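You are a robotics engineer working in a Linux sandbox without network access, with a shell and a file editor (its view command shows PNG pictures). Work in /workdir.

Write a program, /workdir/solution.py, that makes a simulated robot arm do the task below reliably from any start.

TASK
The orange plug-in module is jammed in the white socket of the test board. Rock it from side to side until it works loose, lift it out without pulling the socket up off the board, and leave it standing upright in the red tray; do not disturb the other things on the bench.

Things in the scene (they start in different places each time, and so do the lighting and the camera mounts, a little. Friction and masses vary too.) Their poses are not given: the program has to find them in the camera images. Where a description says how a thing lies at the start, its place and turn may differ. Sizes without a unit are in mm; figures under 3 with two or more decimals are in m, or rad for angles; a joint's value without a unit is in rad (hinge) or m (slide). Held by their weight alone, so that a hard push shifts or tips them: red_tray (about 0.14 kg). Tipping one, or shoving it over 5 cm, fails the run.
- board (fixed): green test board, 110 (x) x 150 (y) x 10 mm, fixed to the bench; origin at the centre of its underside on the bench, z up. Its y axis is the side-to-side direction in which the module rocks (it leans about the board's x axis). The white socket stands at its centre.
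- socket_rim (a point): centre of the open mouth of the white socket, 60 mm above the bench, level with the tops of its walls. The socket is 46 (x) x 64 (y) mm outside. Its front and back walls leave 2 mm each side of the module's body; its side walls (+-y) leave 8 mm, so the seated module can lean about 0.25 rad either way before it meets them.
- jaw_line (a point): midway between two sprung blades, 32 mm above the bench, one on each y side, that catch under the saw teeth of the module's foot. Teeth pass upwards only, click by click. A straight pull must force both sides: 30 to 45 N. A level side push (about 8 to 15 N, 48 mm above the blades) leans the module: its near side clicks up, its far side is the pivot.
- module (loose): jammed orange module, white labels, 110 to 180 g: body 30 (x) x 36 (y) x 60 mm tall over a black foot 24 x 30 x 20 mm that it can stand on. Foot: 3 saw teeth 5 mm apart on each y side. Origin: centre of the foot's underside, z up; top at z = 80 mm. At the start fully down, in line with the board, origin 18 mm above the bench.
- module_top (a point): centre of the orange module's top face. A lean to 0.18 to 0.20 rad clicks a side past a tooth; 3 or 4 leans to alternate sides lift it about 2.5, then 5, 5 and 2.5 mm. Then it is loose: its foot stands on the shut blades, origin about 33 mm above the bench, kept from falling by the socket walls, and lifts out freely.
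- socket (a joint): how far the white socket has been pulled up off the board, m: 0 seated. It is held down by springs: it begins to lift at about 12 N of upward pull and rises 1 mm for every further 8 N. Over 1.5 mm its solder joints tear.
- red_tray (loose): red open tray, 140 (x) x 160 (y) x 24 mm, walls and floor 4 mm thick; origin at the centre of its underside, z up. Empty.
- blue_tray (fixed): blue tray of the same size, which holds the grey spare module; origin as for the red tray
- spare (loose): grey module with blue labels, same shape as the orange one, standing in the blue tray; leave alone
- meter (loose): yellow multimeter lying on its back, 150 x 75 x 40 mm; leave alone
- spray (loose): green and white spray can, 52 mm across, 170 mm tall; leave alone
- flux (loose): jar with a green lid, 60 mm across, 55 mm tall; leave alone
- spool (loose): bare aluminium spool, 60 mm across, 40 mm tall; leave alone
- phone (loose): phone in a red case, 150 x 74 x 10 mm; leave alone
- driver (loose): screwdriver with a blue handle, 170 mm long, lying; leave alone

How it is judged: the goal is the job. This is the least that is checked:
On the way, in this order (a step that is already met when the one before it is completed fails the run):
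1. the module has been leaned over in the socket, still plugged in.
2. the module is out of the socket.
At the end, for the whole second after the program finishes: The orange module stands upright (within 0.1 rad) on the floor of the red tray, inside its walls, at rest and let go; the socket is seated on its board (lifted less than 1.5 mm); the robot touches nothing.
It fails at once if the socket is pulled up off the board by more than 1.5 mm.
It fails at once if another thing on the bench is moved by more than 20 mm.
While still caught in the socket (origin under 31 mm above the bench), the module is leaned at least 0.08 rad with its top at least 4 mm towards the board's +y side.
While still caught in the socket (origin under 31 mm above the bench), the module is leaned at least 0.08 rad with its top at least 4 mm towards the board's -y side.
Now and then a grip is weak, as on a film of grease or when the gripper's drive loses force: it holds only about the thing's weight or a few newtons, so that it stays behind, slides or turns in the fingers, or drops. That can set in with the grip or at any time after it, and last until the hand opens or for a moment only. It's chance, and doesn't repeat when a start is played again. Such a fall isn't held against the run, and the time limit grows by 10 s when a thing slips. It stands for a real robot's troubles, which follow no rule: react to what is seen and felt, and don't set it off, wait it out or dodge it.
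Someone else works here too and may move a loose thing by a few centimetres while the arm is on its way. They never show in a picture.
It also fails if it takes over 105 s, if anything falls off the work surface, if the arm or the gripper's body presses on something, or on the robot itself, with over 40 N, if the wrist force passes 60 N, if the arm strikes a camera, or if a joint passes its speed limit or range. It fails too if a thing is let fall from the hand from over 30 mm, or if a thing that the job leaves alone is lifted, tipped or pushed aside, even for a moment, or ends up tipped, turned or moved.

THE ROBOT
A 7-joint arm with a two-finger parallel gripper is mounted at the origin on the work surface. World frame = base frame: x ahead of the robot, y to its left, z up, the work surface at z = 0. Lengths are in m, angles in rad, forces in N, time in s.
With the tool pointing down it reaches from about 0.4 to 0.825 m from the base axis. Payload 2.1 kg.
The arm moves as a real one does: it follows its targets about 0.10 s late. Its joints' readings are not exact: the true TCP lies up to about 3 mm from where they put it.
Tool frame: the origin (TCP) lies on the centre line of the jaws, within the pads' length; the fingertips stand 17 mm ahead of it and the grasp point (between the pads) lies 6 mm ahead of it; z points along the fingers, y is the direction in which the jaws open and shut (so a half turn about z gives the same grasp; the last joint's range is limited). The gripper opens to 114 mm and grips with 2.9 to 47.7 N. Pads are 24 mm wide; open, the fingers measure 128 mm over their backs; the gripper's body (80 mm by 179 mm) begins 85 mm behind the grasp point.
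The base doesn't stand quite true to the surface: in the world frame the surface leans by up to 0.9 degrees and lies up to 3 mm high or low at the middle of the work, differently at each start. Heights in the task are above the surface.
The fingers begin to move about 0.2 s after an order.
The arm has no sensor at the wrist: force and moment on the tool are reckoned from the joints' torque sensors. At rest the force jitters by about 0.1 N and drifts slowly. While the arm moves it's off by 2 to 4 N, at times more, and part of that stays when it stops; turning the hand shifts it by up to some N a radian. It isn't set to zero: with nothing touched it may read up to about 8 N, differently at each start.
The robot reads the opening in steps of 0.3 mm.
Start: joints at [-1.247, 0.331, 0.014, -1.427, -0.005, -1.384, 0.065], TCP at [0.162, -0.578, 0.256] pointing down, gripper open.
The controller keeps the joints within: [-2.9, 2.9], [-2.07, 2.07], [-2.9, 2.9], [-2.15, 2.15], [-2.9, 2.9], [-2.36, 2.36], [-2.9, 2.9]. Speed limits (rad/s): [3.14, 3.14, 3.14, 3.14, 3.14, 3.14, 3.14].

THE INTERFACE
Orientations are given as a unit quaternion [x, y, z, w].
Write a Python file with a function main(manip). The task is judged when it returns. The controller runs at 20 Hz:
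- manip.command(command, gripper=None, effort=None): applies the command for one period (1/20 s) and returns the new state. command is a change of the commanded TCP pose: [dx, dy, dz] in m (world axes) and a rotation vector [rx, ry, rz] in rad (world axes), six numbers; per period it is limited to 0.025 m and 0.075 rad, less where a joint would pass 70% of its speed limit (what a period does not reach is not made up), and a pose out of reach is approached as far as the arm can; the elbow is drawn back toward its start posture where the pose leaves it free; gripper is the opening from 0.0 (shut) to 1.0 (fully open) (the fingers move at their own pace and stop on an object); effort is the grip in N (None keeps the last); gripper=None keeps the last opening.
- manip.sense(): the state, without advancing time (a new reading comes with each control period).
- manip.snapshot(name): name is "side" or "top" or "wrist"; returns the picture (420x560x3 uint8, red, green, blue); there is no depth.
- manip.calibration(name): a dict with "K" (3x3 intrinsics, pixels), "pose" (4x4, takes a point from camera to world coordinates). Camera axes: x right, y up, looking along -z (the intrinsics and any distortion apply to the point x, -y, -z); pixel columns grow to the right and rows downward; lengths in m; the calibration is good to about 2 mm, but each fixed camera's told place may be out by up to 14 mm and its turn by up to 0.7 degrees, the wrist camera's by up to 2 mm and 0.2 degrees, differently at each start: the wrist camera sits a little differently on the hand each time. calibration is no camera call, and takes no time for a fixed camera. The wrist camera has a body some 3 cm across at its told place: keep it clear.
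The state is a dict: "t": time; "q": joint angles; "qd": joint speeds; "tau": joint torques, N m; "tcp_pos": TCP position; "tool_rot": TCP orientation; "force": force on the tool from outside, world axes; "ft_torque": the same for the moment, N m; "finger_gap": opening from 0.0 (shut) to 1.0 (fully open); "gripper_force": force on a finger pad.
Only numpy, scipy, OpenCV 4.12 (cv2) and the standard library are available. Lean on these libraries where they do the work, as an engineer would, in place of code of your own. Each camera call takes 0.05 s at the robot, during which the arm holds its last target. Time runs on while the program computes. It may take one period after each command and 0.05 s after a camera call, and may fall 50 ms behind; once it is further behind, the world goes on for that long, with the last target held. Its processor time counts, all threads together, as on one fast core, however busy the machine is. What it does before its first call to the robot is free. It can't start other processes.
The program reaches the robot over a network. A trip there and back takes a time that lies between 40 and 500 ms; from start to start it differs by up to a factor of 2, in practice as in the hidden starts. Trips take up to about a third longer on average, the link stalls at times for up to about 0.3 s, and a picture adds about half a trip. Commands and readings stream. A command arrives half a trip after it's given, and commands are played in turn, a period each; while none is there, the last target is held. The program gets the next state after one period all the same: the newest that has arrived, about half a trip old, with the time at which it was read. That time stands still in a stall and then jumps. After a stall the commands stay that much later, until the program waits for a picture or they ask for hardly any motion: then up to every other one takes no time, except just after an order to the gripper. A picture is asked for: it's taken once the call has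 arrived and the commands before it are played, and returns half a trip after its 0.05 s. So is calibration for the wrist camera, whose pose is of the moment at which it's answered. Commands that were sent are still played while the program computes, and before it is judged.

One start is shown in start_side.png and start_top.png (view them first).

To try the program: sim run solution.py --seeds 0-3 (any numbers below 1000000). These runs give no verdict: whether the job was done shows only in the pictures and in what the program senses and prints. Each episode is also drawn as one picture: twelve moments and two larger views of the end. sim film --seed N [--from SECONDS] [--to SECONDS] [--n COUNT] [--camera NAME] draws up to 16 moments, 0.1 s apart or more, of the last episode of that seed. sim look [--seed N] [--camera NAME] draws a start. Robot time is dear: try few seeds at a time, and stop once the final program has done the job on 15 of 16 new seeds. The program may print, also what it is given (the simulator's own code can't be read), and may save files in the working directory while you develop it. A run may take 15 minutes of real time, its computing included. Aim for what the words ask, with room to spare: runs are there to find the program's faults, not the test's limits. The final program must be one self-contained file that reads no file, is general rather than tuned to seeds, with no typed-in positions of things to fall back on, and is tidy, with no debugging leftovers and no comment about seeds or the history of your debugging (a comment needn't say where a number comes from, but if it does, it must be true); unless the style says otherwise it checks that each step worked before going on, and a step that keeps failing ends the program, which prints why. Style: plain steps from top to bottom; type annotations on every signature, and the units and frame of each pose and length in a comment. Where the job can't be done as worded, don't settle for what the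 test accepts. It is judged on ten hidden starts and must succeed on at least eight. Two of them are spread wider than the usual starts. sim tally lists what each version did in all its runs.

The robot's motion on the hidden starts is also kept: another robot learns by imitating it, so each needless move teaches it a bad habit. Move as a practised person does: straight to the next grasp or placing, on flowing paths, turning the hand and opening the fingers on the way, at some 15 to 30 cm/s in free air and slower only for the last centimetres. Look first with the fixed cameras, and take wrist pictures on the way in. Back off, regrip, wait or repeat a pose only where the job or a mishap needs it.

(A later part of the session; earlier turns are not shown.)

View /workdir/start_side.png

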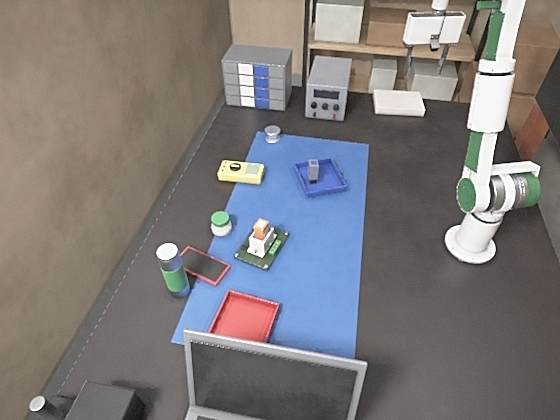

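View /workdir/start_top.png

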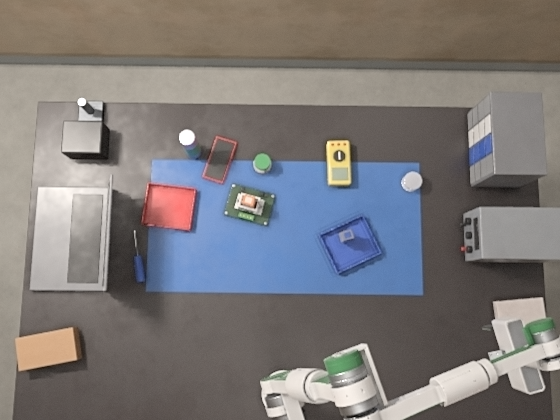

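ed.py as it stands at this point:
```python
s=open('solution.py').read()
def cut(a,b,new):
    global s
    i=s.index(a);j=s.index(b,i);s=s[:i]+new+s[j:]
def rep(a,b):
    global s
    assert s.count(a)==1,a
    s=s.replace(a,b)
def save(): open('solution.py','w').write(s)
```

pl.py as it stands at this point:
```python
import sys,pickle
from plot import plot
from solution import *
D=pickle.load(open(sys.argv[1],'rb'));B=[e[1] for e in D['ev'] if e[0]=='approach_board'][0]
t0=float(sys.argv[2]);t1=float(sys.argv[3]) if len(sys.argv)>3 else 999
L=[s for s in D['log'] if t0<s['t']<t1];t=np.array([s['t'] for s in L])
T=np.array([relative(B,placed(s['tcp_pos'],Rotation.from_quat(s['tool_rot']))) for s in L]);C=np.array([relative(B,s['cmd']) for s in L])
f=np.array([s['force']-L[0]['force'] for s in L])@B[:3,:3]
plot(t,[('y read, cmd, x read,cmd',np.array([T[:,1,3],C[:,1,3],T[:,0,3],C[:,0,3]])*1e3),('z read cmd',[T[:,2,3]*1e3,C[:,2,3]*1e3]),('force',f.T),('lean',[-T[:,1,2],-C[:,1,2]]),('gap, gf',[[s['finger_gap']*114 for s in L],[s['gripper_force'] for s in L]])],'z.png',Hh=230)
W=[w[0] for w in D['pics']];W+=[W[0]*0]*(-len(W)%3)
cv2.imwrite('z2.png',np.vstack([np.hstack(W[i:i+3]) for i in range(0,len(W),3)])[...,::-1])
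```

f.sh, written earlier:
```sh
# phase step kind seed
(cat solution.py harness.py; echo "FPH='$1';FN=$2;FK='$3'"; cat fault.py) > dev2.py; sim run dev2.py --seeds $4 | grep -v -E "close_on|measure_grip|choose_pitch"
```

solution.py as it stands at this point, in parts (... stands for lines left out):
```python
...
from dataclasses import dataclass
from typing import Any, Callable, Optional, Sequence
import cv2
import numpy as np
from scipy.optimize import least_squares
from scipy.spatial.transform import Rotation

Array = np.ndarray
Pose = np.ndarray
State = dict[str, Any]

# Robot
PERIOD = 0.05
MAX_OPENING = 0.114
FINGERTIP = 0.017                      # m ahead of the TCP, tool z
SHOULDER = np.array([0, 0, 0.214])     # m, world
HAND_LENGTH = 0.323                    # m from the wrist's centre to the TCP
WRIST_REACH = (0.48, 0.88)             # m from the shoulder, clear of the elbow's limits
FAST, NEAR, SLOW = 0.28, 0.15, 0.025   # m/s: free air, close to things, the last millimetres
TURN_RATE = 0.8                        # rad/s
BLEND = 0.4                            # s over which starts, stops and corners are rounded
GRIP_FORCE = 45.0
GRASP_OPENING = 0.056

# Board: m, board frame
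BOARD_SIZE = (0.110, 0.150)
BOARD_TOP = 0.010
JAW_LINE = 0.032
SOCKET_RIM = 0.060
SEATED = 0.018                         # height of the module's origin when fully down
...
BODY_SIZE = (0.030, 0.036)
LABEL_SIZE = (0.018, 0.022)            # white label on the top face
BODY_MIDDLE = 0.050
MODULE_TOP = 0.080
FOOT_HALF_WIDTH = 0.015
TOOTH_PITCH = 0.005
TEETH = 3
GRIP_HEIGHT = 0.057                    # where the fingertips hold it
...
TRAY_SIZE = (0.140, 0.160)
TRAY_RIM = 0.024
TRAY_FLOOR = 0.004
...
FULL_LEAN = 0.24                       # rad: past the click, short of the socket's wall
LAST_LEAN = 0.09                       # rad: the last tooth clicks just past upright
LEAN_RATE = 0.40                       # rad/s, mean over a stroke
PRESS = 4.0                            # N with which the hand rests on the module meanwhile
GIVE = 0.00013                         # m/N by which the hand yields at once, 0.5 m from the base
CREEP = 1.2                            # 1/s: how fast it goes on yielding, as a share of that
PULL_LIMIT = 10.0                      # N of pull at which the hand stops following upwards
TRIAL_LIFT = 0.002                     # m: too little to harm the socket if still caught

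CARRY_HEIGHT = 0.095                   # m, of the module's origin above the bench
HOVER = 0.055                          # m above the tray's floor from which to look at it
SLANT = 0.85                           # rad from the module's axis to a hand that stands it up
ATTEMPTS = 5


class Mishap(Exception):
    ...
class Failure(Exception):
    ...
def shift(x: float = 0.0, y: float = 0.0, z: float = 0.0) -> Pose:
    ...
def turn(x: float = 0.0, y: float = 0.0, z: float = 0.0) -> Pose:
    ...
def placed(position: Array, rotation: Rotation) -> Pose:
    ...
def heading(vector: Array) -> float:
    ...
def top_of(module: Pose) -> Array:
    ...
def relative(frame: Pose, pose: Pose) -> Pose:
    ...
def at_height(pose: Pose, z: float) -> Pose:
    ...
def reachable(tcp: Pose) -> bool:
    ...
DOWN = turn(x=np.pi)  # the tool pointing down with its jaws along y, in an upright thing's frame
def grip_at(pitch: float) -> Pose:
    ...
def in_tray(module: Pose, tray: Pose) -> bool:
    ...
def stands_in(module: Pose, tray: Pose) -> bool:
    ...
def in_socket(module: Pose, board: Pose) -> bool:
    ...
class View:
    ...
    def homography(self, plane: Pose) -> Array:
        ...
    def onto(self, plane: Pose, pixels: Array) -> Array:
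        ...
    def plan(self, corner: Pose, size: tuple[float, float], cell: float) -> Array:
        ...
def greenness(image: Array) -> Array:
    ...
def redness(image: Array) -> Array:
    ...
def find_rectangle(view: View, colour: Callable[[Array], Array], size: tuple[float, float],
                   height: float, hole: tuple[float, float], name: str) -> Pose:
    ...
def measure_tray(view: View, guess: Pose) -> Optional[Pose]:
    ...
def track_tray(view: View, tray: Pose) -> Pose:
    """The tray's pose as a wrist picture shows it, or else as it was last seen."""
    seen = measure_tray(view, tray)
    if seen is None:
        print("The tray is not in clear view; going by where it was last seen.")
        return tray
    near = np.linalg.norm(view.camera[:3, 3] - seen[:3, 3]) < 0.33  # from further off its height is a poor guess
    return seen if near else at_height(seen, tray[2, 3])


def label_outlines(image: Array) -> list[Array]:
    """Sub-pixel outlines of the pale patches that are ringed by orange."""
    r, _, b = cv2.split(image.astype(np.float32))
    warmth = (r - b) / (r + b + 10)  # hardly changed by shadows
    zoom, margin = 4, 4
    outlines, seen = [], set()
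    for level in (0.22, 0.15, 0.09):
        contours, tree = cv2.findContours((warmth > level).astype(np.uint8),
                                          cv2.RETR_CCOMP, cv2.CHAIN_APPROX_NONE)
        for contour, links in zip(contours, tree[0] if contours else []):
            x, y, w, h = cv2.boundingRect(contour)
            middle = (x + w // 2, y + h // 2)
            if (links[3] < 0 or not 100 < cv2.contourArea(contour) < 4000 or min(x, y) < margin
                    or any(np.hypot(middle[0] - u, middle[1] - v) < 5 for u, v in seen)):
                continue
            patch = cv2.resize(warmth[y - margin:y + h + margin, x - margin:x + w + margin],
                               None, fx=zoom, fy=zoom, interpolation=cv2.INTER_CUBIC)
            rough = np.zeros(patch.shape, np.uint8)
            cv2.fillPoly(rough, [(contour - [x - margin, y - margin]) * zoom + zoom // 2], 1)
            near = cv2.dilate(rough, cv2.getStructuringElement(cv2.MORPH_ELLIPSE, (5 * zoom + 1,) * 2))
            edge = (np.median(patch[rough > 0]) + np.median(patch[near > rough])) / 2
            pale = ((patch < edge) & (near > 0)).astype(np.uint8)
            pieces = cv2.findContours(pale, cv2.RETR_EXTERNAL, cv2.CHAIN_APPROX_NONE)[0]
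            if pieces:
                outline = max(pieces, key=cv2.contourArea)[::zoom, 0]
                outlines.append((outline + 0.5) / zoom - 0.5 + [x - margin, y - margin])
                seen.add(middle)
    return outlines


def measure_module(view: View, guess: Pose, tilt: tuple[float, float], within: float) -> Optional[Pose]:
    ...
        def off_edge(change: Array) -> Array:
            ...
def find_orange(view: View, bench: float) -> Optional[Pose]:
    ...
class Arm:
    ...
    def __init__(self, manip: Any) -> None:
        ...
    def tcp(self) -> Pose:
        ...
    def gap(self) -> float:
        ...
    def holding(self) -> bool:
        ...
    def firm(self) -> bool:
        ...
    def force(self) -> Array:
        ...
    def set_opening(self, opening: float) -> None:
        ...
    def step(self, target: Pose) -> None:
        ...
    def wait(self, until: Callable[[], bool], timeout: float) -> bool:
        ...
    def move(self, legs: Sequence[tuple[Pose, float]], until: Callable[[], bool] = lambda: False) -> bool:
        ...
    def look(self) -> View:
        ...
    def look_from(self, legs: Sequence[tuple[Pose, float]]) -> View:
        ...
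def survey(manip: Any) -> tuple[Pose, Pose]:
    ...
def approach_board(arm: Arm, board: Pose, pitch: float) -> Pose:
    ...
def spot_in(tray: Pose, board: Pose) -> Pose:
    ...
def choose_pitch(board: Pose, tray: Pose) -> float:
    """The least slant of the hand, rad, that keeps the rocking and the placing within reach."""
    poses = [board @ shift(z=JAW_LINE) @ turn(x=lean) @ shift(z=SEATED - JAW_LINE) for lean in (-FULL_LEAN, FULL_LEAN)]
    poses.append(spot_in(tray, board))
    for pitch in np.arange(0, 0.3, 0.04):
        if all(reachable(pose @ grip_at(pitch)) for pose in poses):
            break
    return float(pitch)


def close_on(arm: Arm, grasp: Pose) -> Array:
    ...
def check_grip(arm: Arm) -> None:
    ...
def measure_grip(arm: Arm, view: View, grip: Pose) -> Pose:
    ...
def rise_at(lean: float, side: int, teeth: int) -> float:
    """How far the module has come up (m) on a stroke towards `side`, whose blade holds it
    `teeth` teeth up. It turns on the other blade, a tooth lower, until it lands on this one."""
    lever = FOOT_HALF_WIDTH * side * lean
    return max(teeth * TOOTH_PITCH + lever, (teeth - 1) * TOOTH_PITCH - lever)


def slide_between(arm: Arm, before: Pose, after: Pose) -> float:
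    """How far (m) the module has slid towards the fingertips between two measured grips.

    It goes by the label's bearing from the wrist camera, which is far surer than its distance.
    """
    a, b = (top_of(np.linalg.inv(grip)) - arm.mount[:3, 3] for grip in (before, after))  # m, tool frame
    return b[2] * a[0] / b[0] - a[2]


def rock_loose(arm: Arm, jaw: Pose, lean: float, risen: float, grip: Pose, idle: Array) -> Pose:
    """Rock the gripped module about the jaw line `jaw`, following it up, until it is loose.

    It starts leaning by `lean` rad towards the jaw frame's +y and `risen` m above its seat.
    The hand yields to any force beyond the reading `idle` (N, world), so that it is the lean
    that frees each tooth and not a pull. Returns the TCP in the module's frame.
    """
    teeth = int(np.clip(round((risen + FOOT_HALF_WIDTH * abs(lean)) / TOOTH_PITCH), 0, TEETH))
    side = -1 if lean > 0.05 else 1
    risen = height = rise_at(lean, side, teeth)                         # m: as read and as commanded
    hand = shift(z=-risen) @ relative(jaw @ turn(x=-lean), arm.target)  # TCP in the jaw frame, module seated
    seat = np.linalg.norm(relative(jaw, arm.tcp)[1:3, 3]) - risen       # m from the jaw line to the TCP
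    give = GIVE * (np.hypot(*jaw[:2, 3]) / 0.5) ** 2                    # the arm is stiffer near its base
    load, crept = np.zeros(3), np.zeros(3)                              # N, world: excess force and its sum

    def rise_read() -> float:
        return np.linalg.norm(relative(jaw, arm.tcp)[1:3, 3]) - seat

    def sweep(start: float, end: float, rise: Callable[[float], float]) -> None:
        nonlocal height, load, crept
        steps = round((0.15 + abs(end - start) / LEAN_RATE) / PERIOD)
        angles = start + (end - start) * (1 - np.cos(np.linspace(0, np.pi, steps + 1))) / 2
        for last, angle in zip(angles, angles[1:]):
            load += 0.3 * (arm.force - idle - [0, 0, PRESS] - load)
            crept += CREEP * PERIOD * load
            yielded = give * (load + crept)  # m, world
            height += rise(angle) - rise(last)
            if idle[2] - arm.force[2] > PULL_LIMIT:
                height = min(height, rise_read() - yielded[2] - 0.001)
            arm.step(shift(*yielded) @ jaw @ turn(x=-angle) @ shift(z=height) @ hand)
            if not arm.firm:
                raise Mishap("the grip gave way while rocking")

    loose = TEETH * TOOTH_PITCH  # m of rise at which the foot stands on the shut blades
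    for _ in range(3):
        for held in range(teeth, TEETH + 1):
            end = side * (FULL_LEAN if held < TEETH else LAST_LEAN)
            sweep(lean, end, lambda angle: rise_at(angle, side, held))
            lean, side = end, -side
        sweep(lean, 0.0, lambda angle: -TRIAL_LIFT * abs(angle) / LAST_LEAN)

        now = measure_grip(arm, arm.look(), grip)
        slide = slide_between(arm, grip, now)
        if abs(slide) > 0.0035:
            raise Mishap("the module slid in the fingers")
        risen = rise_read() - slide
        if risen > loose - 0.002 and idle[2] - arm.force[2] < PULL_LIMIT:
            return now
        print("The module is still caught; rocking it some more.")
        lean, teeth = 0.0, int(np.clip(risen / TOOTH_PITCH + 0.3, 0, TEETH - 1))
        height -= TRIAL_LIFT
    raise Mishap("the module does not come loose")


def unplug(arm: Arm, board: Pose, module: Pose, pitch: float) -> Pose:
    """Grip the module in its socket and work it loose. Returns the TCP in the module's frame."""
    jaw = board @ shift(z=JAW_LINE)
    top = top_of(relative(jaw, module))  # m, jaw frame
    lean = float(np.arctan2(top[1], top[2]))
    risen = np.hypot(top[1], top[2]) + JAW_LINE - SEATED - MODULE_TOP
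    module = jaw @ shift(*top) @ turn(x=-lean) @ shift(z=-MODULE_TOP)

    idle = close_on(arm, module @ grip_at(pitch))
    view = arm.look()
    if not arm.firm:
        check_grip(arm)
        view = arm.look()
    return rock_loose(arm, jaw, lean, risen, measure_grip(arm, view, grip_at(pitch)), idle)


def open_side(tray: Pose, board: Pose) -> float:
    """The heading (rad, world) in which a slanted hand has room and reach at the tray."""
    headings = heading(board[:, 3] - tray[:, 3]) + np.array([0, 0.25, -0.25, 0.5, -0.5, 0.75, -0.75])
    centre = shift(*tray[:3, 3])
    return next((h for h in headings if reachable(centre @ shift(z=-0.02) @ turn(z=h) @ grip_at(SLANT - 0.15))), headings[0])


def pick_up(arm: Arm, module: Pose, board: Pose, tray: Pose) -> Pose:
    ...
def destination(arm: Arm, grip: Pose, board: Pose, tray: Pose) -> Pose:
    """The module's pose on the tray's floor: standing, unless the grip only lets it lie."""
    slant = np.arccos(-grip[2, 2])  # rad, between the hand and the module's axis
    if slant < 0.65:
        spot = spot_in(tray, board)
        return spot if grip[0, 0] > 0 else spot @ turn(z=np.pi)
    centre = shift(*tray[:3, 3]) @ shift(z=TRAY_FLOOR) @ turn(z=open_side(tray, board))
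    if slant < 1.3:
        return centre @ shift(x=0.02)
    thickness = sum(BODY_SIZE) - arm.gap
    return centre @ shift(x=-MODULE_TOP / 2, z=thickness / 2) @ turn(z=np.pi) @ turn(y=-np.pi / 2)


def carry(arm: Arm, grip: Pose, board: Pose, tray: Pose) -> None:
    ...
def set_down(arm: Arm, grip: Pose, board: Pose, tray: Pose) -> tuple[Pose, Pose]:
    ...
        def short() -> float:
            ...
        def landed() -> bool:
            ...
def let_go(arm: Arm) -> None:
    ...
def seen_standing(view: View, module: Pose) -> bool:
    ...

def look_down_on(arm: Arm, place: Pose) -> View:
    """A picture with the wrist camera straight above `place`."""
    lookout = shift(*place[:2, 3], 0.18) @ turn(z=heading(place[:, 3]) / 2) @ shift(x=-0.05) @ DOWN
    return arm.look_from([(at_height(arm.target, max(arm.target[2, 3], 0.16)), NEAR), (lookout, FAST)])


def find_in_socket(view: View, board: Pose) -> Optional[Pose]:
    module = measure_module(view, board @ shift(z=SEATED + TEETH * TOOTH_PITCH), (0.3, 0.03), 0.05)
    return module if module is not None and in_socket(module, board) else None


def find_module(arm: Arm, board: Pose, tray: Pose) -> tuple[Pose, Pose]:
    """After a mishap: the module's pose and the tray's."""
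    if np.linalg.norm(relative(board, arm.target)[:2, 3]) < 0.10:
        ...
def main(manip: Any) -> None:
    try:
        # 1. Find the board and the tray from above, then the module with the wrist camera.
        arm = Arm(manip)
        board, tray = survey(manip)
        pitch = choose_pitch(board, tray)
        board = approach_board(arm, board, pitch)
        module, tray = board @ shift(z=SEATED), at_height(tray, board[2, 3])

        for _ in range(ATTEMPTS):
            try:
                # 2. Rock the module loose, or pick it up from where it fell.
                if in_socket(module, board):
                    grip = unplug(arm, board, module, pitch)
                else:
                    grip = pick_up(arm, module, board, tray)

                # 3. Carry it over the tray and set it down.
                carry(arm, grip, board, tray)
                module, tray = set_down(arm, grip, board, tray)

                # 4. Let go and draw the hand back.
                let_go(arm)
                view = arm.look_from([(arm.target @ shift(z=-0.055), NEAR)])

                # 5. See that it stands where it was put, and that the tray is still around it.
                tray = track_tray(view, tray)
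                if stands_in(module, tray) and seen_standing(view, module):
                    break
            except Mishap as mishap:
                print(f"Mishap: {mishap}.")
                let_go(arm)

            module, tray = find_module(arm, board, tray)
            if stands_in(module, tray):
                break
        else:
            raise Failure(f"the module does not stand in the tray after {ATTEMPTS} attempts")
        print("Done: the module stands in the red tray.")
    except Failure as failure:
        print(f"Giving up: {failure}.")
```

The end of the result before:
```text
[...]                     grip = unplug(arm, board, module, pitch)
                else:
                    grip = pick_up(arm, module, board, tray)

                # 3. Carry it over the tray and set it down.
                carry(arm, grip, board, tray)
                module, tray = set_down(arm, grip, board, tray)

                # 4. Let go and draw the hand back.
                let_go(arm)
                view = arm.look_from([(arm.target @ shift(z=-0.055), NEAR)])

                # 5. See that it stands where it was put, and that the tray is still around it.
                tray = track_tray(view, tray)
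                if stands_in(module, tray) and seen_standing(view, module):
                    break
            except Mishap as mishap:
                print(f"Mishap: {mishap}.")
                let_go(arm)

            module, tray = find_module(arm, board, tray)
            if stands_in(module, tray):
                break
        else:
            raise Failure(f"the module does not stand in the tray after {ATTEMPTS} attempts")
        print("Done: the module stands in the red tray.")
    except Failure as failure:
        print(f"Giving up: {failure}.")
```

```bash
cd /workdir; python3 - <<'E'
from ed import *
rep("np.arccos(-grip[2, 2])","np.arctan2(abs(grip[0, 2]), -grip[2, 2])")
cut("    near = np.linalg.norm(view.camera","def label_outlines",'''    return at_height(seen, (2 * tray[2, 3] + seen[2, 3]) / 3)  # one picture tells its height only roughly


''')
rep("    teeth = int(np.clip(round((risen + FOOT_HALF_WIDTH * abs(lean)) / TOOTH_PITCH), 0, TEETH))\n","    teeth = teeth_passed(risen, lean)\n")
rep("int(np.clip(risen / TOOTH_PITCH + 0.3, 0, TEETH - 1))","min(teeth_passed(risen, 0.0), TEETH - 1)")
rep("def slide_between",'''def teeth_passed(risen: float, lean: float) -> int:
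    """Teeth that the higher side has passed, `risen` m up; in doubt, one too few."""
    return int(np.clip((risen + FOOT_HALF_WIDTH * abs(lean)) / TOOTH_PITCH + 0.25, 0, TEETH))


def slide_between''')
rep("        if risen > loose - 0.002 and idle[2] - arm.force[2] < PULL_LIMIT:","        if risen > loose - 0.002 and idle[2] - arm.force[2] < FREE_PULL:")
rep("\nCARRY_HEIGHT =","FREE_PULL = 6.5                        # N: the most that a loose module seems to pull\n\nCARRY_HEIGHT =")
rep('''    centre = shift(*tray[:3, 3])
    return next((h for h in headings if reachable(centre @ shift(z=-0.02) @ turn(z=h) @ grip_at(SLANT - 0.15))), headings[0])
''','''    for towards in headings:
        middle = shift(*tray[:3, 3]) @ shift(z=BODY_SIZE[0] / 2) @ turn(z=towards)
        if reachable(middle @ turn(y=np.pi / 2 - SLANT) @ DOWN):
            return towards
    return headings[0]
''')
rep("        board, tray = survey(manip)\n","        board, tray = survey(manip)  # like `module`, poses in the world frame, m\n")
rep("                    grip = unplug(arm, board, module, pitch)\n","                    grip = unplug(arm, board, module, pitch)  # the TCP in the module's frame, m\n")
rep("            module, tray = find_module(arm, board, tray)\n","            # 6. It is not there yet: find it and go again.\n            module, tray = find_module(arm, board, tray)\n")
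rep("    poses = [board @ shift(z=JAW_LINE) @ turn(x=lean) @ shift(z=SEATED - JAW_LINE) for lean in (-FULL_LEAN, FULL_LEAN)]\n","    jaw = board @ shift(z=JAW_LINE)\n    poses = [jaw @ turn(x=lean) @ shift(z=SEATED - JAW_LINE) for lean in (-FULL_LEAN, FULL_LEAN)]\n")
rep("GRIP_FORCE = 45.0\nGRASP_OPENING = 0.056\n","GRIP_FORCE = 45.0                      # N\nGRASP_OPENING = 0.056                  # m\n")
rep("PERIOD = 0.05\nMAX_OPENING = 0.114\n","PERIOD = 0.05                          # s\nMAX_OPENING = 0.114                    # m\n")
rep("CARRY_HEIGHT = ","# Carrying and placing\nCARRY_HEIGHT = ")
rep("def find_in_socket(view: View, board: Pose) -> Optional[Pose]:\n",'def find_in_socket(view: View, board: Pose) -> Optional[Pose]:\n    """The module\'s pose if the picture shows it in the socket, at any lean."""\n')
save()
E
sed -n 20,72p solution.py; awk 'length>120' solution.py
cat solution.py harness.py > dev.py; (sim run dev.py --seeds 21; sim run dev.py --seeds 24; sh f.sh rock_loose 72 drop 30; sh f.sh rock_loose 62 weak 31; sh f.sh carry 9 drop 32; sh f.sh set_down 3 drop 33) | grep -v -E "close_on|measure_grip|choose_pitch|drawn|measure_tray"
```

```text
MAX_OPENING = 0.114                    # m
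FINGERTIP = 0.017                      # m ahead of the TCP, tool z
SHOULDER = np.array([0, 0, 0.214])     # m, world
HAND_LENGTH = 0.323                    # m from the wrist's centre to the TCP
WRIST_REACH = (0.48, 0.88)             # m from the shoulder, clear of the elbow's limits
FAST, NEAR, SLOW = 0.28, 0.15, 0.025   # m/s: free air, close to things, the last millimetres
TURN_RATE = 0.8                        # rad/s
BLEND = 0.4                            # s over which starts, stops and corners are rounded
GRIP_FORCE = 45.0                      # N
GRASP_OPENING = 0.056                  # m

# Board: m, board frame
BOARD_SIZE = (0.110, 0.150)
BOARD_TOP = 0.010
JAW_LINE = 0.032
SOCKET_RIM = 0.060
SEATED = 0.018                         # height of the module's origin when fully down

# Module: m, module frame
BODY_SIZE = (0.030, 0.036)
LABEL_SIZE = (0.018, 0.022)            # white label on the top face
BODY_MIDDLE = 0.050
MODULE_TOP = 0.080
FOOT_HALF_WIDTH = 0.015
TOOTH_PITCH = 0.005
TEETH = 3
GRIP_HEIGHT = 0.057                    # where the fingertips hold it

# Red tray: m, tray frame
TRAY_SIZE = (0.140, 0.160)
TRAY_RIM = 0.024
TRAY_FLOOR = 0.004

# Rocking
FULL_LEAN = 0.24                       # rad: past the click, short of the socket's wall
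LAST_LEAN = 0.09                       # rad: the last tooth clicks just past upright
LEAN_RATE = 0.40                       # rad/s, mean over a stroke
PRESS = 4.0                            # N with which the hand rests on the module meanwhile
GIVE = 0.00013                         # m/N by which the hand yields at once, 0.5 m from the base
CREEP = 1.2                            # 1/s: how fast it goes on yielding, as a share of that
PULL_LIMIT = 10.0                      # N of pull at which the hand stops following upwards
TRIAL_LIFT = 0.002                     # m: too little to harm the socket if still caught
FREE_PULL = 6.5                        # N: the most that a loose module seems to pull

# Carrying and placing
CARRY_HEIGHT = 0.095                   # m, of the module's origin above the bench
HOVER = 0.055                          # m above the tray's floor from which to look at it
SLANT = 0.85                           # rad from the module's axis to a hand that stands it up
ATTEMPTS = 5


class Mishap(Exception):
    """A step did not work, but the job can be taken up again."""
seed 21: ran (19.04 s)
  peaks (forces smoothed over 0.04 s; joint_speed as a share of its limit): {'wrist_N': 16.18, 'joint_speed': 0.27}
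  printed:
    4.4 approach_board [669.3  55.4   2.7] [ 0.     0.    -0.422] 
    11.6 rock_loose [ 3.6  1.3 72. ] [3.142 0.    0.   ] 
       F min [-3.7 -1.6 -9.8] max [ 2.3  7.3 10. ] end [ 0.2 -0.1 -1.4] rise 16.4 q4 -1.56
    15.8 set_down [ 404.3 -398.5    8.4] [0.    0.    0.109] | [ 408.7 -438.2    4.4] [0.    0.    0.109] landed [ 402.6 -398.7   13.4] [0.002 0.003 0.106]
    Done: the module stands in the red tray.
    d/r_685_79.pkl
1 run
seed 24: ran (31.9 s)
  peaks (forces smoothed over 0.04 s; joint_speed as a share of its limit): {'wrist_N': 23.51, 'joint_speed': 0.48}; upsets: ['red_tray was moved 35 mm at 2.0 s']
  printed:
    3.5 approach_board [540.9 -71.3   0.1] [0.    0.    0.016] 
    Mishap: the grip gave way while rocking.
    9.8 find_module [540.9 -69.2  24.9] [ 0.194 -0.016  0.016] | [ 440.  -240.     0.1] [ 0.     0.    -0.071] 
    Mishap: the grip gave way while rocking.
    14.1 find_module [540.  -71.1  21.8] [ 0.018 -0.009  0.016] | [ 440.  -240.     0.1] [ 0.     0.    -0.071] 
    Mishap: the module slid in the fingers.
    20.5 find_module [540.  -70.7  23.7] [ 0.22  -0.009  0.016] | [ 440.  -240.     0.1] [ 0.     0.    -0.071] 
    Mishap: the grip gave way while rocking.
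    24.4 find_module [540.5 -69.5  24.7] [ 0.193 -0.017  0.016] | [ 440.  -240.     0.1] [ 0.     0.    -0.071] 
    Mishap: the module slid in the fingers.
    30.5 find_module [539.2 -72.2  23. ] [ 0.058 -0.001  0.003] | [ 440.  -240.     0.1] [ 0.     0.    -0.071] 
    Giving up: the module does not stand in the tray after 5 attempts.
    d/r_525_-50.pkl
1 run
seed 30: ran (22.24 s)
  peaks (forces smoothed over 0.04 s; joint_speed as a share of its limit): {'wrist_N': 19.63, 'joint_speed': 0.39}
  printed:
    3.9 approach_board [460.9 -22.9  -1.8] [0.    0.    0.092] 
    FAULT 9.4167 [ 0.457 -0.006  0.099]
    Mishap: the grip gave way while rocking.
    11.3 find_module [462.2 -26.8  31.6] [-0.135 -0.013  0.101] | [ 485.  -410.    -1.8] [0.    0.    0.109] 
    14.4 rock_loose [ 0.6  0.7 74.9] [3.142 0.    0.   ] 
       F min [-4.5 -1.8 -7.7] max [ 3.1  7.1 12.6] end [ 1.  -1.  -0.4] rise 19.3 q4 -2.06
    18.6 set_down [ 494.3 -364.     3.9] [0.    0.    0.109] | [ 498.7 -403.7   -0.1] [0.    0.    0.109] landed [ 493. -366.    6.] [-0.001  0.002  0.107]
    Done: the module stands in the red tray.
    d/r_449_-25.pkl
1 run
seed 31: ran (20.87 s)
  peaks (forces smoothed over 0.04 s; joint_speed as a share of its limit): {'wrist_N': 11.78, 'joint_speed': 0.46}; upsets: ['red_tray was moved 18 mm at 15.6 s']
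  printed:
    3.3 approach_board [456.9 -72.6   2.5] [ 0.     0.    -0.016] 
    FAULT 8.1833 [ 0.456 -0.06   0.104]
    Mishap: the grip gave way while rocking.
    9.7 find_module [456.4 -72.1  29.5] [-0.067 -0.007 -0.017] | [530.  330.    2.5] [0.    0.    0.289] 
    13.9 rock_loose [-0.8  2.9 75.5] [3.142 0.    0.   ] 
       F min [-4.7 -4.7 -8.2] max [2.4 7.7 9.2] end [-0.3  0.8 -0.6] rise 18.0 q4 -2.05
    17.8 set_down [520.8 313.2   6.5] [0.    0.    0.305] | [512.4 339.9   2.5] [0.    0.    0.305] landed [521.7 311.6   8.2] [-0.001  0.     0.305]
    Done: the module stands in the red tray.
    d/r_475_-65.pkl
1 run
seed 32: ran (29.72 s)
  peaks (forces smoothed over 0.04 s; joint_speed as a share of its limit): {'wrist_N': 13.7, 'joint_speed': 0.34}
  printed:
    4.3 approach_board [473.4 113.2   4.5] [ 0.     0.    -0.167] 
    11.8 rock_loose [ 3.6  1.  75.5] [3.142 0.    0.   ] 
       F min [-5.6 -4.2 -5.7] max [ 0.3  3.1 13.4] end [-0.1 -0.5 -3.1] rise 15.6 q4 -1.98
    FAULT 12.1583 [0.472 0.113 0.142]
    Mishap: the module slipped out of the fingers.
    14.7 find_module [471.8 109.4  39.1] [ 0.005 -0.004 -0.169] | [ 555.  -310.     4.5] [0.    0.    0.049] 
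    Mishap: no firm grip on the module.
    18.6 find_module [471.4 112.   35.9] [ 0.005 -0.006 -0.176] | [ 555.  -310.     4.5] [0.    0.    0.049] 
    21.6 rock_loose [-0.3  1.  73.5] [3.142 0.    0.   ] 
       F min [-6.  -4.9 -3.9] max [ 0.   2.4 15.1] end [-0.3  0.7 -2.1] rise 16.5 q4 -1.98
    26.1 set_down [ 561.4 -309.4    7.3] [0.    0.    0.037] | [ 562.4 -336.7    3.3] [0.    0.    0.037] landed [ 561.3 -310.     5.9] [-0.     0.001  0.036]
    Done: the module stands in the red tray.
    d/r_470_140.pkl
1 run
seed 33: ran (17.6 s)
  peaks (forces smoothed over 0.04 s; joint_speed as a share of its limit): {'wrist_N': 11.19, 'joint_speed': 0.33}; upsets: ['red_tray was moved 18 mm at 12.2 s']
  printed:
    3.8 approach_board [571.5  -1.9  -1.2] [ 0.     0.    -0.245] 
    10.9 rock_loose [ 0.6  1.2 71.2] [3.142 0.    0.   ] 
       F min [-5.8 -1.5 -7. ] max [1.7 5.7 9.4] end [-0.4 -0.7 -3.5] rise 15.9 q4 -1.76
    FAULT 13.4167 [0.421 0.227 0.129]
    Mishap: the module slipped out of the fingers.
    16.2 find_orange [436.  233.1   5.5] [-0.    -0.002 -0.241] 
    16.2 find_module [436.  233.1   5.5] [-0.    -0.002 -0.241] | [445.1 235.9  -1.8] [ 0.     0.    -0.251] 
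    Done: the module stands in the red tray.
    d/r_565_0.pkl
1 run
```

```bash
cd /workdir; python3 pl.py d/r_525_-50.pkl 4.5 21; python3 -c "
import pickle,numpy as np,cv2
D=pickle.load(open('d/r_525_-50.pkl','rb'))
W=[w[0][170:340,200:380] for w in D['pics']];W+=[W[0]*0]*(-len(W)%5)
cv2.imwrite('z2.png',cv2.resize(np.vstack([np.hstack(W[i:i+5]) for i in range(0,len(W),5)])[...,::-1],None,fx=2,fy=2))
for e in D['ev']:
  if e[0]=='measure_grip':print(e[2],e[1][:3,3]*1e3)
for s in pickle.load(open('d/r_470_140.pkl','rb'))['log']:
  if 15.5<s['t']<18.3:print('%.2f'%s['t'],s['ph'],round(s['finger_gap']*114,1),round(s['gripper_force'],1),s['tcp_pos'].round(3))
"
```

View /workdir/z.png

View /workdir/z2.png

```text
5.4417 [ 1.5947284  -0.1149994  74.39286007]
12.0167 [ 1.90375532  0.26997439 75.41397014]
15.7167 [ 1.54439399  0.07784282 74.35946709]
19.5833 [ 1.55119569  1.58994851 81.37067207]
22.1583 [ 1.45286968 -0.30405704 74.16432705]
26.575 [ 1.2242506   0.33566035 75.49181071]
29.5833 [ 1.18118656  0.45888019 79.4074821 ]
15.52 close_on 56.0 0.0 [0.455 0.055 0.171]
15.58 close_on 56.0 0.0 [0.46  0.073 0.167]
15.63 close_on 56.0 0.0 [0.464 0.087 0.164]
15.68 close_on 56.0 0.0 [0.466 0.094 0.16 ]
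15.72 close_on 56.0 0.0 [0.468 0.1   0.156]
15.78 close_on 56.0 0.0 [0.471 0.105 0.151]
15.83 close_on 56.0 0.0 [0.471 0.107 0.143]
15.89 close_on 56.0 0.0 [0.472 0.108 0.136]
15.94 close_on 56.0 0.0 [0.471 0.109 0.13 ]
15.99 close_on 56.0 0.0 [0.471 0.109 0.125]
16.03 close_on 56.0 0.0 [0.471 0.109 0.121]
16.07 close_on 56.0 0.0 [0.471 0.109 0.119]
16.13 close_on 56.0 0.0 [0.471 0.109 0.116]
16.18 close_on 56.0 0.0 [0.471 0.109 0.115]
16.21 close_on 56.0 0.0 [0.471 0.109 0.114]
16.26 close_on 56.0 0.0 [0.471 0.109 0.114]
16.34 close_on 56.0 0.0 [0.471 0.109 0.113]
16.36 close_on 56.0 0.0 [0.471 0.109 0.113]
16.41 close_on 56.0 0.0 [0.471 0.109 0.113]
16.97  36.2 5.8 [0.471 0.109 0.113]
17.02  36.2 5.2 [0.471 0.109 0.113]
17.07  36.2 5.2 [0.471 0.109 0.113]
17.12  36.2 5.1 [0.471 0.109 0.113]
17.18  36.2 5.1 [0.471 0.109 0.113]
17.23  36.2 5.1 [0.471 0.109 0.113]
17.27  36.2 5.1 [0.471 0.109 0.113]
17.32  36.2 5.1 [0.471 0.109 0.113]
17.37  36.2 5.1 [0.471 0.109 0.113]
17.42  36.2 5.1 [0.471 0.109 0.113]
17.48  36.2 5.1 [0.471 0.109 0.113]
17.52  36.2 5.1 [0.471 0.109 0.113]
17.57 let_go 36.2 5.1 [0.471 0.109 0.113]
17.61 let_go 36.2 5.1 [0.471 0.109 0.113]
17.66 let_go 36.2 5.1 [0.471 0.109 0.113]
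17.73 let_go 36.2 5.1 [0.471 0.109 0.113]
17.77 let_go 36.2 5.1 [0.471 0.109 0.113]
17.82 let_go 36.2 5.1 [0.471 0.109 0.113]
17.88 let_go 36.2 5.1 [0.471 0.109 0.113]
17.90 let_go 36.2 5.1 [0.471 0.109 0.113]
17.95 let_go 36.2 5.1 [0.471 0.109 0.113]
18.01 let_go 36.2 5.1 [0.471 0.109 0.113]
18.07 let_go 40.8 0.1 [0.471 0.109 0.113]
18.12 let_go 46.5 0.0 [0.471 0.109 0.113]
```

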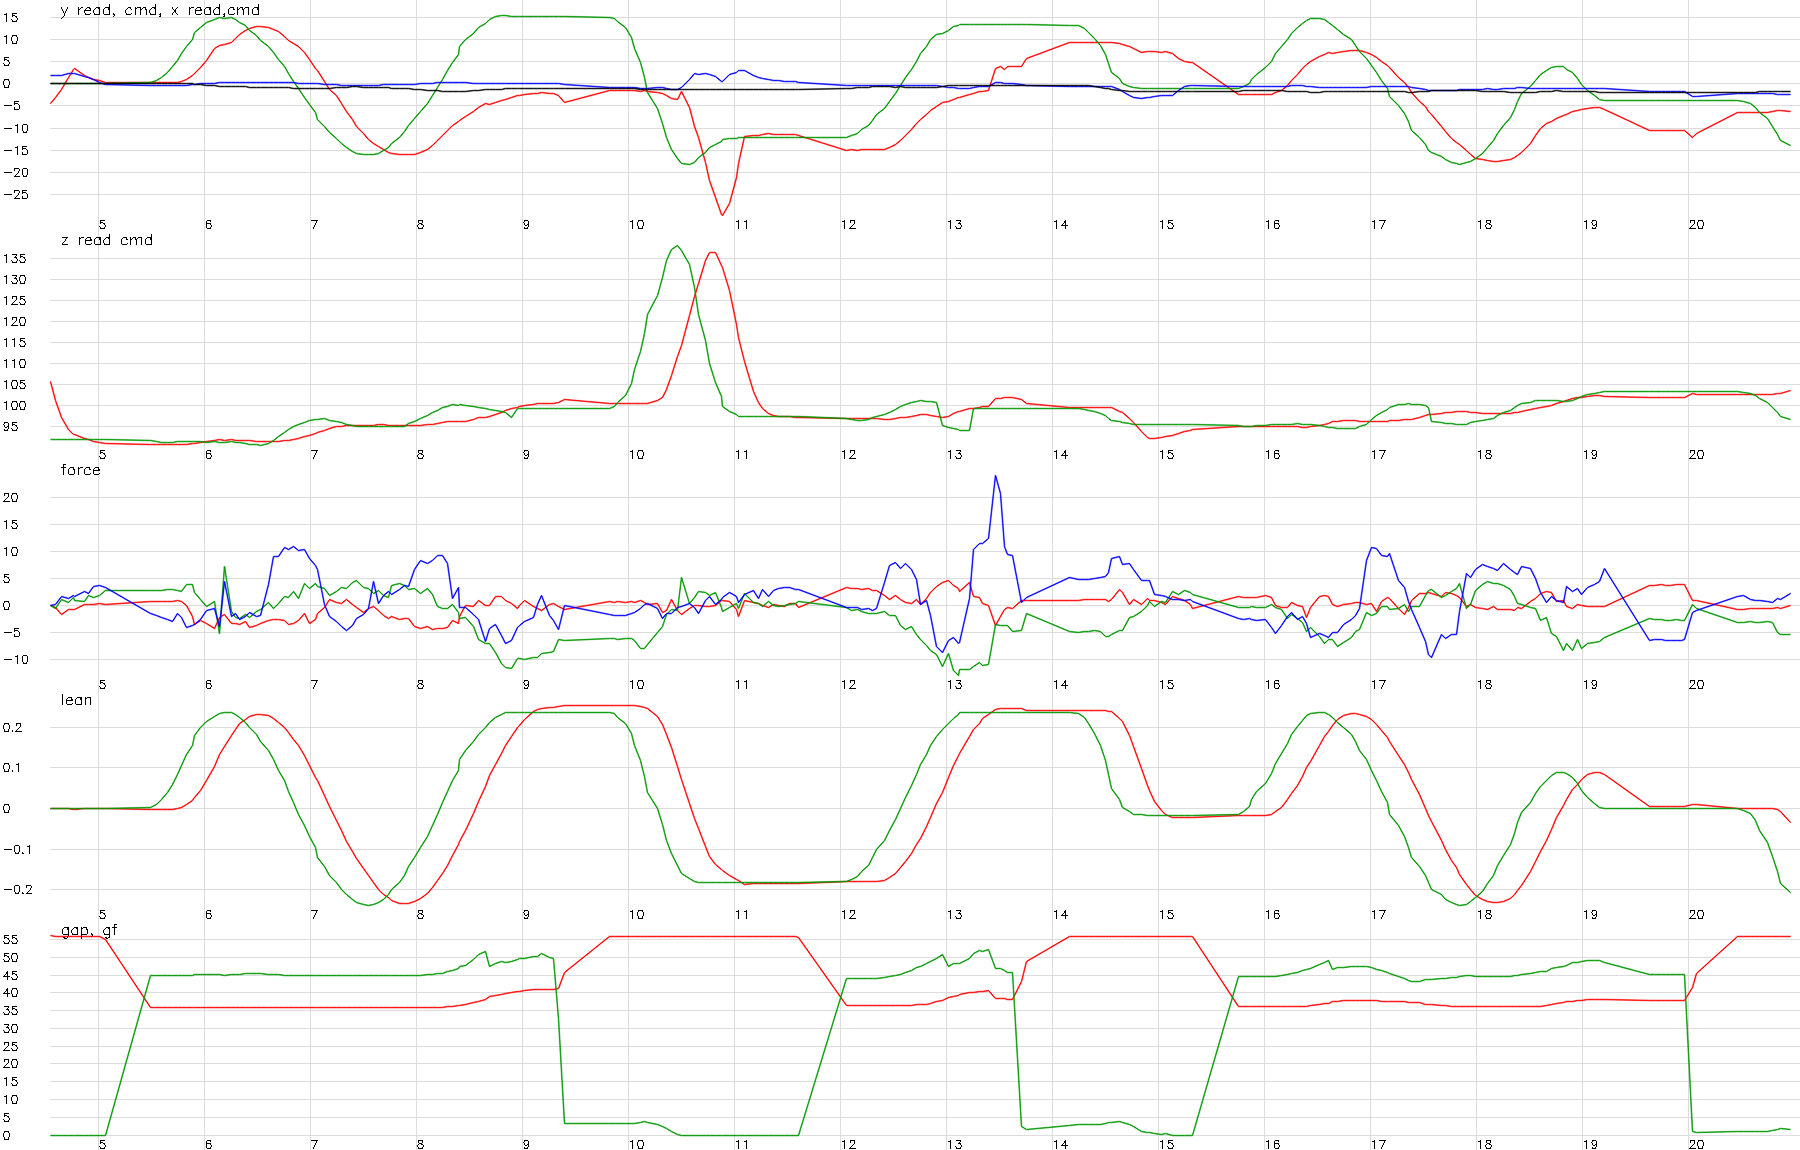

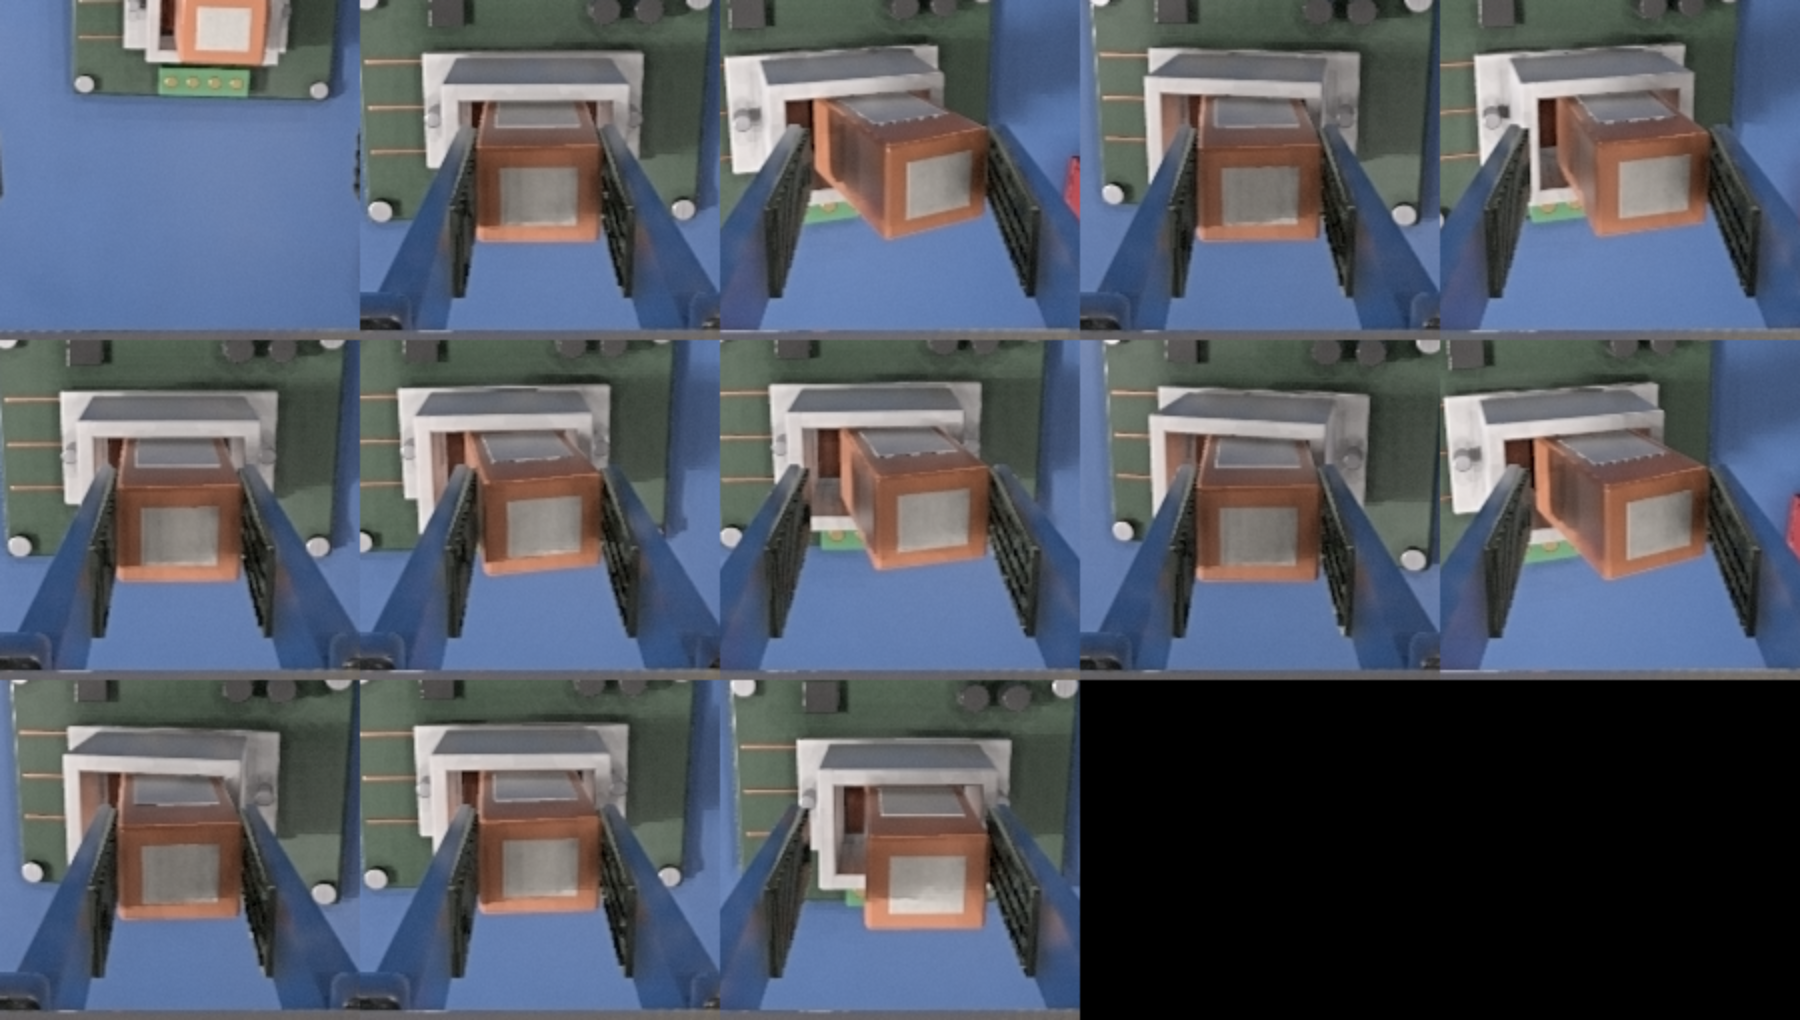

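```bash
cd /workdir; cp d/r_525_-50.pkl d/bad24.pk; cat > gp.py <<'E'
import pickle,glob,numpy as np,sys
for f in sys.argv[1:] or sorted(glob.glob('d/r_*.pkl')):
  D=pickle.load(open(f,'rb'));L=[s for s in D['log'] if s['ph']=='rock_loose'][:90]
  g=[e[1][2,3]*1e3 for e in D['ev'] if e[0]=='measure_grip']
  print(f,'gap %.1f..%.1f'%(L[0]['finger_gap']*114,max(s['finger_gap'] for s in L)*114),'gf %.1f'%max(s['gripper_force'] for s in L),np.round(g[:2],1))
E
python3 gp.py; sim run dev.py --seeds 24 | grep -v -E "close_on|choose_pitch|drawn|measure_tray"; python3 gp.py d/r_525_-50.pkl
```

```text
d/r_420_175.pkl gap 35.9..35.9 gf 45.2 [73.4 73.4]
d/r_435_25.pkl gap 35.9..35.9 gf 45.0 [75.7 74.9]
d/r_449_-25.pkl gap 35.9..39.6 gf 45.0 [73.8 74.6]
d/r_454_-130.pkl gap 35.9..35.9 gf 45.2 [73.  72.9]
d/r_470_0.pkl gap 35.9..35.9 gf 45.0 [75.3 76.6]
d/r_470_140.pkl gap 35.9..35.9 gf 45.0 [75.3 75.5]
d/r_475_-65.pkl gap 35.9..37.3 gf 45.1 [75.3 74.8]
d/r_495_-109.pkl gap 35.9..35.9 gf 45.1 [66.9 67.6]
d/r_500_-125.pkl gap 35.9..35.9 gf 45.1 [75.7 75.6]
d/r_505_64.pkl gap 35.9..35.9 gf 45.1 [73.6 73.3]
d/r_510_79.pkl gap 35.9..35.9 gf 45.1 [74.6 74.8]
d/r_520_130.pkl gap 35.9..35.9 gf 45.1 [72.5 72.4]
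d/r_520_40.pkl gap 35.9..36.5 gf 45.1 [75.2 73.8]
d/r_525_-50.pkl gap 35.9..40.2 gf 51.6 [74.4 75.4]
d/r_540_-114.pkl gap 35.9..35.9 gf 45.1 [72. 72.]
d/r_540_54.pkl gap 35.9..35.9 gf 45.1 [75.2 75.3]
d/r_545_-60.pkl gap 35.9..35.9 gf 45.1 [71.4 71.4]
d/r_545_109.pkl gap 35.9..35.9 gf 45.0 [73.3 73.8]
d/r_560_5.pkl gap 35.9..35.9 gf 45.2 [70.  69.6]
d/r_565_0.pkl gap 35.9..35.9 gf 45.0 [71.  71.2]
d/r_570_5.pkl gap 35.9..35.9 gf 45.1 [70.9 70.8]
d/r_580_69.pkl gap 35.9..35.9 gf 45.1 [72.7 72.6]
d/r_595_59.pkl gap 35.9..35.9 gf 45.3 [67.7 67.5]
d/r_605_64.pkl gap 35.9..35.9 gf 45.1 [73.9 73.8]
d/r_635_89.pkl gap 35.9..35.9 gf 45.1 [64.8 65.3]
d/r_650_-150.pkl gap 35.9..35.9 gf 45.3 [74.  74.2]
d/r_685_79.pkl gap 35.9..35.9 gf 45.0 [72.1 72. ]
seed 24: ran (28.66 s)
  peaks (forces smoothed over 0.04 s; joint_speed as a share of its limit): {'wrist_N': 23.51, 'joint_speed': 0.48}; upsets: ['red_tray was moved 35 mm at 2.0 s']
  printed:
    3.5 approach_board [540.9 -71.3   0.1] [0.    0.    0.016] 
    5.4 measure_grip [ 1.6 -0.1 74.4] [3.142 0.    0.   ] 
    Mishap: the grip gave way while rocking.
    9.8 find_module [540.9 -69.2  24.9] [ 0.194 -0.016  0.016] | [ 440.  -240.     0.1] [ 0.     0.    -0.071] 
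    12.0 measure_grip [ 1.9  0.3 75.4] [3.142 0.    0.   ] 
    Mishap: the grip gave way while rocking.
    14.1 find_module [540.  -71.1  21.8] [ 0.018 -0.009  0.016] | [ 440.  -240.     0.1] [ 0.     0.    -0.071] 
    15.7 measure_grip [ 1.5  0.1 74.4] [3.142 0.    0.   ] 
    19.6 measure_grip [ 1.5  1.6 81.6] [3.142 0.    0.   ] 
    Mishap: the module slid in the fingers.
    20.5 find_module [540.1 -70.3  24.1] [ 0.224 -0.01   0.019] | [ 440.  -240.     0.1] [ 0.     0.    -0.071] 
    Mishap: no firm grip on the module.
    23.7 find_module [540.1 -70.2  24.2] [ 0.231 -0.011  0.018] | [ 440.  -240.     0.1] [ 0.     0.    -0.071] 
    25.0 measure_grip [ 0.8 -0.3 74.7] [3.142 0.    0.   ] 
    Mishap: the grip gave way while rocking.
    27.2 find_module [540.7 -69.6  24.7] [ 0.197 -0.019  0.017] | [ 440.  -240.     0.1] [ 0.     0.    -0.071] 
    Giving up: the module does not stand in the tray after 5 attempts.
    d/r_525_-50.pkl
1 run
d/r_525_-50.pkl gap 35.9..40.2 gf 51.6 [74.4 75.4]
```

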